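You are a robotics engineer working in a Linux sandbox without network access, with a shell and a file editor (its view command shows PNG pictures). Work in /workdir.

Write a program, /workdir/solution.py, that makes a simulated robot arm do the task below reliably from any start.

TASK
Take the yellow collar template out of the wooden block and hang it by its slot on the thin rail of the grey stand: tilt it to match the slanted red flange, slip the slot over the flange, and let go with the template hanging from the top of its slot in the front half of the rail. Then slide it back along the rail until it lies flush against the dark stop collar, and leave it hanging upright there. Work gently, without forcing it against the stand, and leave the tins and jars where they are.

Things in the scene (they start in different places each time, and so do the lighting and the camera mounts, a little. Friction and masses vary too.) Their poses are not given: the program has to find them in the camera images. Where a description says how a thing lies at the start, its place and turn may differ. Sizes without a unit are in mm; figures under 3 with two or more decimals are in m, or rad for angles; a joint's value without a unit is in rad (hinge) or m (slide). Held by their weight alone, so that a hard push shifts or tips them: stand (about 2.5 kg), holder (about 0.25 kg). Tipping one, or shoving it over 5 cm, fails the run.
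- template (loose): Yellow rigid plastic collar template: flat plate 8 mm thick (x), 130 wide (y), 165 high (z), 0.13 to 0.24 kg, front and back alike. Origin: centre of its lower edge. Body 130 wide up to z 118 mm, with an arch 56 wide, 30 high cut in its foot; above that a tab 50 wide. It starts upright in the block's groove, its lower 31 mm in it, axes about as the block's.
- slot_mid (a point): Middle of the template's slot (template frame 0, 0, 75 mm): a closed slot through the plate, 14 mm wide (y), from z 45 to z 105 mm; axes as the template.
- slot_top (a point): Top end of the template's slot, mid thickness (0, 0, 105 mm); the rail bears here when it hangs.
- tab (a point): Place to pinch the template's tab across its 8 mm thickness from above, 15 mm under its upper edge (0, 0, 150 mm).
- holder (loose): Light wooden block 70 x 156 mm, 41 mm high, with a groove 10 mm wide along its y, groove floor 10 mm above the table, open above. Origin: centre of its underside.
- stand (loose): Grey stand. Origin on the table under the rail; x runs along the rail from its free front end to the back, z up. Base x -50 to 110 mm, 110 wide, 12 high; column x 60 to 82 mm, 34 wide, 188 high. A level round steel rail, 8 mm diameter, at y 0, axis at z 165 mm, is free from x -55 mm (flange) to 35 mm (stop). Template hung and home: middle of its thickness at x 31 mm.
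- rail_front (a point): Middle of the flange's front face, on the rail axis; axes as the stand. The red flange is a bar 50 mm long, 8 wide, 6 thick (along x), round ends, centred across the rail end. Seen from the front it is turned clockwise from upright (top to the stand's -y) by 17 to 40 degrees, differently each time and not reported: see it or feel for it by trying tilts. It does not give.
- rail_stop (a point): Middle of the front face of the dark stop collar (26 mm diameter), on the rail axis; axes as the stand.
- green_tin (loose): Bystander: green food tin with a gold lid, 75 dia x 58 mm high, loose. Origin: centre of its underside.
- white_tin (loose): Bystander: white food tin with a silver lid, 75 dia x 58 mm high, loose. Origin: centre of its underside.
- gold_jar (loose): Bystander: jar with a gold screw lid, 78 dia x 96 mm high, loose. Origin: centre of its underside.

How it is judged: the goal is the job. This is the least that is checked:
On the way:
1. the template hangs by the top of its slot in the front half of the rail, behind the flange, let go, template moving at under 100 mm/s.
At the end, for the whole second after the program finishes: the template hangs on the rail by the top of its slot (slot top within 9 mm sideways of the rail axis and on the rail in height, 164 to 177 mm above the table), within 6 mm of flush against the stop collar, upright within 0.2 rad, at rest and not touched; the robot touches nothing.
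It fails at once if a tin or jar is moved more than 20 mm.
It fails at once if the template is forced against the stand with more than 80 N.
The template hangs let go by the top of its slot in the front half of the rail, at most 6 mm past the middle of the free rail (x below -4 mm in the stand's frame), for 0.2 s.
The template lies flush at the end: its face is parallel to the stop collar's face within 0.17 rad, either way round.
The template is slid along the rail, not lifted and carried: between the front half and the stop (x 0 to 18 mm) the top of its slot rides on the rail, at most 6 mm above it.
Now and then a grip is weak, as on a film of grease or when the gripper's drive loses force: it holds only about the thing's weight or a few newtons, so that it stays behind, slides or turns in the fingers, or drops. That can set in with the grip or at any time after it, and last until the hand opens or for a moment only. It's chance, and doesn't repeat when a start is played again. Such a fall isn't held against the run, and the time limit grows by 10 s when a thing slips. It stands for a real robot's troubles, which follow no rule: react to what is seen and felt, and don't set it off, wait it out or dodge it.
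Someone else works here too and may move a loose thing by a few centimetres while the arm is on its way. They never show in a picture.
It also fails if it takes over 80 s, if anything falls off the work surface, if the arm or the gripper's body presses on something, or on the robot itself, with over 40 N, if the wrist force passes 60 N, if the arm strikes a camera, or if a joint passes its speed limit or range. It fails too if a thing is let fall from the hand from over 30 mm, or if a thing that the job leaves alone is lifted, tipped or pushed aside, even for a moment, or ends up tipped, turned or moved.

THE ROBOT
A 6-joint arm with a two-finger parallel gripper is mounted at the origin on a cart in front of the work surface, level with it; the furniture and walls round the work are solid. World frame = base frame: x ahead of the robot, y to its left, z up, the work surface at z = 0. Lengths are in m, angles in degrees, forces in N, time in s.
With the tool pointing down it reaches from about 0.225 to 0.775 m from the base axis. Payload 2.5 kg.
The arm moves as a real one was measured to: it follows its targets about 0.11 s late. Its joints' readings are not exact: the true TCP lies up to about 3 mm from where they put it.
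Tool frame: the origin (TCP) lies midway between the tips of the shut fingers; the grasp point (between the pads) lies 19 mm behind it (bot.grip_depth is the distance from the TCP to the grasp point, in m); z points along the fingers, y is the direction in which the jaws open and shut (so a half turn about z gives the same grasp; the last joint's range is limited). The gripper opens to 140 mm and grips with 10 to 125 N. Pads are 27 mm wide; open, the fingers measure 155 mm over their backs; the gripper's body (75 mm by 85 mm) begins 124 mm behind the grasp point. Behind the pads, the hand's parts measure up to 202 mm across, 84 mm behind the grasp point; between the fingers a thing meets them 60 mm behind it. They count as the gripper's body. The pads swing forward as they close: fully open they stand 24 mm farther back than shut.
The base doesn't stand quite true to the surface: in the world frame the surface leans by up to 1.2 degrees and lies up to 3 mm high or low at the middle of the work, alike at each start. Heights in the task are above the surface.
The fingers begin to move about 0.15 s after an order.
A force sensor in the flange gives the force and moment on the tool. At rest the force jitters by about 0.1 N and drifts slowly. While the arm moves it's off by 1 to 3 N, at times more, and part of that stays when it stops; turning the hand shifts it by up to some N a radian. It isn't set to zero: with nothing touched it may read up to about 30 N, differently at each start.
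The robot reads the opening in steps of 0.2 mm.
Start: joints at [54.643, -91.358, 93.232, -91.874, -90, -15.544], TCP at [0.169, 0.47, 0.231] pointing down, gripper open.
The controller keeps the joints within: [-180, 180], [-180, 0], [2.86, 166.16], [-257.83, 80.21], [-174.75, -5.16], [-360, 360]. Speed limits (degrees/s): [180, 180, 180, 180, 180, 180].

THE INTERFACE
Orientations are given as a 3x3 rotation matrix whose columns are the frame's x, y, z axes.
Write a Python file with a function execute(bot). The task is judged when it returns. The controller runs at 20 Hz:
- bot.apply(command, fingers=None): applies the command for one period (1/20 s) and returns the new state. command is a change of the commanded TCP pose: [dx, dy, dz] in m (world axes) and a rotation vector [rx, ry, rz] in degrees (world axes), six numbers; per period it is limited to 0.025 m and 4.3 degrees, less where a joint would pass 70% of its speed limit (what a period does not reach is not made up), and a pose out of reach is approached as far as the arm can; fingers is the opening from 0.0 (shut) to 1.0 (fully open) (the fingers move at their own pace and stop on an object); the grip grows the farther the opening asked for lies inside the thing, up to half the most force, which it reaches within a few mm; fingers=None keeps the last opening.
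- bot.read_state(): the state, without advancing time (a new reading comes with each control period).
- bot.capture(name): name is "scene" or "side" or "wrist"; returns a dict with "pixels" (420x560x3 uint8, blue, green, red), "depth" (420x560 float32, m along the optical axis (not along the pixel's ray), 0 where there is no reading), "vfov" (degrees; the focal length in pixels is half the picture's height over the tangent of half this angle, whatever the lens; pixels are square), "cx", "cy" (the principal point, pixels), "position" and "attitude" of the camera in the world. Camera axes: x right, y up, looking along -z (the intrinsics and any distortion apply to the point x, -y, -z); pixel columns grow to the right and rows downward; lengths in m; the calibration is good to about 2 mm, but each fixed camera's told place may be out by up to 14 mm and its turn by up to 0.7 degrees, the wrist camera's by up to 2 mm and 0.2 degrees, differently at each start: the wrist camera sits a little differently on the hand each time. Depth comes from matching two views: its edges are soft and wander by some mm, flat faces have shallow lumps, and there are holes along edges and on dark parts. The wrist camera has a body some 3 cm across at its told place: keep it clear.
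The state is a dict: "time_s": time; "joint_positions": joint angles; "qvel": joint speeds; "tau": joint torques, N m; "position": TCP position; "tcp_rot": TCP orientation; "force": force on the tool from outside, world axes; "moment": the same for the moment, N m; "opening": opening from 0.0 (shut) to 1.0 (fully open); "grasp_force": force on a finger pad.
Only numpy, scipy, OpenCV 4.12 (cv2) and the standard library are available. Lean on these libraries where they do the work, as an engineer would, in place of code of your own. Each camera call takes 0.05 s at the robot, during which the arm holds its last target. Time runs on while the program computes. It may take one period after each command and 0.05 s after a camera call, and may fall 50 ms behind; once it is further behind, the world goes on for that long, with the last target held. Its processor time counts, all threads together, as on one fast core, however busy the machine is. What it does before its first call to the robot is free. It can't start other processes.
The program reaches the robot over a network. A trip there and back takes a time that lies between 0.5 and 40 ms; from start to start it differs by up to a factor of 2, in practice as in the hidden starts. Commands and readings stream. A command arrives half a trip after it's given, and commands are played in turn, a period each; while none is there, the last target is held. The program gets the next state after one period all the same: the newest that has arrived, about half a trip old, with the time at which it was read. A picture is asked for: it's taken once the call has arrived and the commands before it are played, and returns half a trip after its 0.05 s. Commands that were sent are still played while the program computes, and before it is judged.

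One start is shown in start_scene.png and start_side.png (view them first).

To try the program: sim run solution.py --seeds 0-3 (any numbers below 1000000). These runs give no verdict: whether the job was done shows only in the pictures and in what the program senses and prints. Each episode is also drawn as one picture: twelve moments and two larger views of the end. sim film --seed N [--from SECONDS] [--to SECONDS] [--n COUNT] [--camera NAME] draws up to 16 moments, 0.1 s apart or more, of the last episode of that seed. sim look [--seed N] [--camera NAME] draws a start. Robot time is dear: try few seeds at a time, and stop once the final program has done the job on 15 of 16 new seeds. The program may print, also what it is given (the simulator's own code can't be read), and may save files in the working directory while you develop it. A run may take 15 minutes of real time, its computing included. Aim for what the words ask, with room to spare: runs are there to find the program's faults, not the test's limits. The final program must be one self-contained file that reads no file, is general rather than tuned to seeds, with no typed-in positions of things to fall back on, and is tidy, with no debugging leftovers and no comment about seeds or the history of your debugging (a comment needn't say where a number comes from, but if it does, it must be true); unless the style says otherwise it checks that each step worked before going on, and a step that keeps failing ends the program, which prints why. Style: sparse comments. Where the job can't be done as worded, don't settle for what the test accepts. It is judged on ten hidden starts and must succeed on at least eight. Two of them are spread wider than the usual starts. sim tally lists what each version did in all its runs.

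View /workdir/start_scene.png

View /workdir/start_side.png

```bash
cd /workdir; ls -la; sim --help; sim run --help; sim look --help; sim film --help; nproc; python3 -c "import matplotlib; print(matplotlib.__version__)"
```

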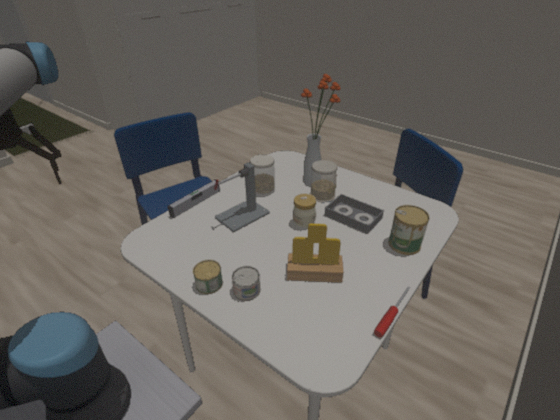

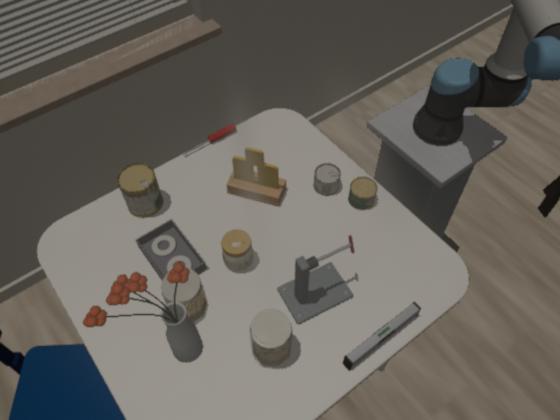

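```text
total 604
drwxr-xr-x  3 agent agent   4096 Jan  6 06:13 .
drwxr-xr-x 23 root  root    4096 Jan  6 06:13 ..
drwxr-xr-x  2 agent agent   4096 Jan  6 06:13 pics
-rw-r--r--  1 agent agent 367290 Jan  1  1970 start_scene.png
-rw-r--r--  1 agent agent 235560 Jan  1  1970 start_side.png
usage: sim [-h] {run,look,film,tally} ...

positional arguments:
  {run,look,film,tally}

options:
  -h, --help            show this help message and exit
usage: sim run [-h] [--seeds SEEDS] [--film] program

positional arguments:
  program

options:
  -h, --help     show this help message and exit
  --seeds SEEDS
  --film
usage: sim look [-h] [--seed SEED] [--camera CAMERA]

options:
  -h, --help       show this help message and exit
  --seed SEED
  --camera CAMERA
usage: sim film [-h] [--seed SEED] [--from START] [--to STOP] [--n N]
                [--camera CAMERA]

options:
  -h, --help       show this help message and exit
  --seed SEED
  --from START
  --to STOP
  --n N
  --camera CAMERA
4
Traceback (most recent call last):
  File "<string>", line 1, in <module>
    import matplotlib; print(matplotlib.__version__)
    ^^^^^^^^^^^^^^^^^
ModuleNotFoundError: No module named 'matplotlib'
```

```bash
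cd /workdir; for s in 0 1 2 3 4 5; do sim look --seed $s; done; sim look --seed 0 --camera wrist; ls pics; python3 -c "import cv2,scipy,numpy;print(cv2.__version__,scipy.__version__,numpy.__version__)"
```

```text
picture: /workdir/pics/look_1.png
picture: /workdir/pics/look_2.png
picture: /workdir/pics/look_3.png
picture: /workdir/pics/look_4.png
picture: /workdir/pics/look_5.png
picture: /workdir/pics/look_6.png
picture: /workdir/pics/look_7.png
look_1.png
look_2.png
look_3.png
look_4.png
look_5.png
look_6.png
look_7.png
4.12.0 1.16.1 2.3.5
```

```bash
cd /workdir; python3 -c "
import cv2,numpy as np
im=[cv2.imread(f'pics/look_{i}.png') for i in range(1,8)]
print([i.shape for i in im])
cv2.imwrite('m.png',np.vstack([np.hstack(im[:3]),np.hstack(im[3:6])]))"
```

View /workdir/m.png

View /workdir/pics/look_7.png

```text
[(420, 560, 3), (420, 560, 3), (420, 560, 3), (420, 560, 3), (420, 560, 3), (420, 560, 3), (420, 560, 3)]
```

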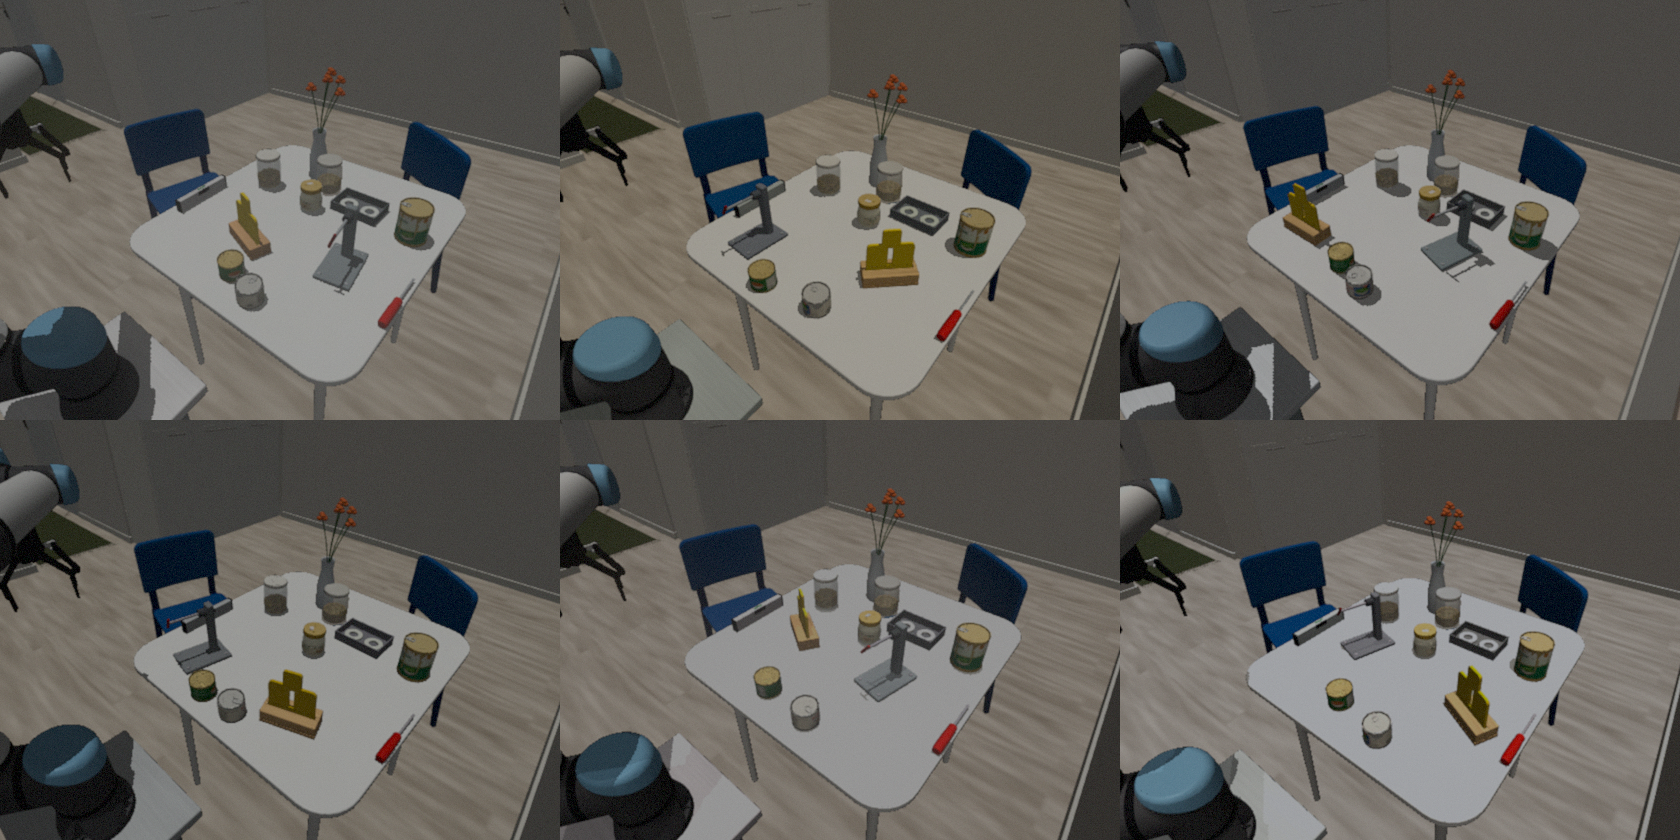

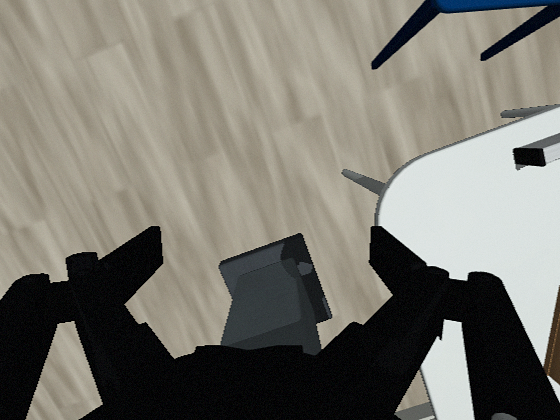

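```bash
cd /workdir; mkdir -p d; cat > p0.py <<'E'
import numpy as np, pickle, time
def execute(bot):
    s=bot.read_state(); print(s, bot.grip_depth, [a for a in dir(bot) if a[0]!='_'])
    D={'s':s}
    for n in ('scene','side','wrist'):
        c=bot.capture(n); D[n]=c
        print(n,{k:v for k,v in c.items() if k not in('pixels','depth')})
    c=D['wrist']; R=np.array(s['tcp_rot'])
    print(R.T@(c['position']-s['position']), R.T@c['attitude'])
    pickle.dump(D,open('d/p0_%d.pkl'%(time.time()*1000%1e8),'wb'))
E
sim run p0.py --seeds 0-1; ls d
```

```text
seed 0: ran (1.56 s)
  peaks (forces smoothed over 0.04 s; joint_speed as a share of its limit): {'wrist_N': 0.02, 'joint_speed': 0.0}
  printed:
    {'time_s': 0.0, 'joint_positions': array([ 54.64229737, -91.35812043,  93.23237997, -91.87378245,
           -90.00021046, -15.5454909 ]), 'qvel': array([ 0.01375913, -0.02168184, -0.07833911,  0.02134397, -0.06933485,
            0.01706455]), 'tau': array([-1.79664500e-01, -2.25658184e+01, -2.36894043e+01, -2.67380475e+00,
           -2.47321954e-02,  1.59241782e-02]), 'position': array([0.16947471, 0.4704069 , 0.23119296]), 'tcp_rot': array([[ 3.38938447e-01,  9.40808551e-01, -1.82284196e-06],
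           [ 9.40808551e-01, -3.38938447e-01, -8.91656863e-06],
           [-9.00661524e-06,  1.30722262e-06, -1.00000000e+00]]), 'force': array([  5.10052412,   9.27740401, -15.50610979]), 'moment': array([ 0.2279109 , -0.29651974, -0.10179135]), 'grasp_force': 0.0, 'opening': 0.9995571428571428} 0.0188 ['PlanningError', 'apply', 'capture', 'grip_depth', 'read_state']
    scene {'vfov': 59.75206055486951, 'cx': 285.0444287444049, 'cy': 211.9146575284367, 'position': array([-0.05090508, -0.57452009,  0.76327302]), 'attitude': array([[ 0.62167055,  0.48622523, -0.61409344],
           [-0.78204044,  0.34122692, -0.52151408],
           [-0.04402809,  0.80445585,  0.59237852]])}
    side {'vfov': 44.34085629384618, 'cx': 278.1473927739745, 'cy': 205.02810353651049, 'position': array([1.09397471, 0.63134311, 1.17006762]), 'attitude': array([[-0.80820495, -0.46439665,  0.36213327],
           [ 0.5887973 , -0.64877986,  0.48208136],
           [ 0.0110678 ,  0.60284363,  0.79778259]])}
    wrist {'vfov': 68.34522350767928, 'cx': 278.92033460150697, 'cy': 205.53307269617773, 'position': array([0.20058953, 0.5300353 , 0.45458185]), 'attitude': array([[ 9.41054512e-01,  3.31378129e-01,  6.78597239e-02],
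           [-3.38254941e-01,  9.21903785e-01,  1.88883578e-01],
           [ 3.17503433e-05, -2.00703630e-01,  9.79652005e-01]])}
    [ 0.0666429   0.00906303 -0.22338948] [[ 7.26413375e-04  9.79653560e-01  2.00694731e-01]
     [ 9.99999736e-01 -7.05522546e-04 -1.75617513e-04]
     [-3.04496636e-05  2.00694806e-01 -9.79653813e-01]]
seed 1: ran (1.52 s)
  peaks (forces smoothed over 0.04 s; joint_speed as a share of its limit): {'wrist_N': 0.02, 'joint_speed': 0.0}
  printed:
    {'time_s': 0.0, 'joint_positions': array([ 54.64298492, -91.35812043,  93.23169242, -91.87378245,
           -90.00021046, -15.5441158 ]), 'qvel': array([-0.01975291,  0.00194181, -0.07119157,  0.03949617,  0.0239187 ,
            0.05934905]), 'tau': array([-1.71058160e-01, -2.26178608e+01, -2.36697617e+01, -2.66791088e+00,
            1.91237967e-02,  3.70073569e-02]), 'position': array([0.16947154, 0.47041243, 0.23119886]), 'tcp_rot': array([[ 3.38949737e-01,  9.40804483e-01,  5.12129876e-06],
           [ 9.40804483e-01, -3.38949737e-01,  8.70155409e-07],
           [ 2.55450898e-06,  4.52320189e-06, -1.00000000e+00]]), 'force': array([ 1.23629277, -9.21931057, -4.00857503]), 'moment': array([-0.09475153,  0.03785203, -0.1064398 ]), 'grasp_force': 0.0, 'opening': 0.9995571428571428} 0.0188 ['PlanningError', 'apply', 'capture', 'grip_depth', 'read_state']
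    scene {'vfov': 59.75206055486951, 'cx': 285.0444287444049, 'cy': 211.9146575284367, 'position': array([-0.03131165, -0.55375988,  0.75828925]), 'attitude': array([[ 0.63333186,  0.46118936, -0.621446  ],
           [-0.77371111,  0.36055571, -0.52093253],
           [-0.01618264,  0.81074284,  0.58517875]])}
    side {'vfov': 44.34085629384618, 'cx': 278.1473927739745, 'cy': 205.02810353651049, 'position': array([1.11196673, 0.63531653, 1.19412458]), 'attitude': array([[-0.80105679, -0.47490873,  0.36437579],
           [ 0.59854859, -0.64251799,  0.47844563],
           [ 0.00689999,  0.60135873,  0.79894935]])}
    wrist {'vfov': 68.34522350767928, 'cx': 278.92033460150697, 'cy': 205.53307269617773, 'position': array([0.20058861, 0.53003564, 0.4545828 ]), 'attitude': array([[ 9.41054474e-01,  3.31378233e-01,  6.78597285e-02],
           [-3.38255045e-01,  9.21903700e-01,  1.88883807e-01],
           [ 3.18473688e-05, -2.00703847e-01,  9.79651961e-01]])}
    [ 0.06664148  0.00906681 -0.22338373] [[ 7.38303813e-04  9.79651187e-01  2.00706272e-01]
     [ 9.99999727e-01 -7.17796647e-04 -1.74948567e-04]
     [-2.73222821e-05  2.00706346e-01 -9.79651449e-01]]
2 run
p0_16124544.pkl
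p0_16124807.pkl
```

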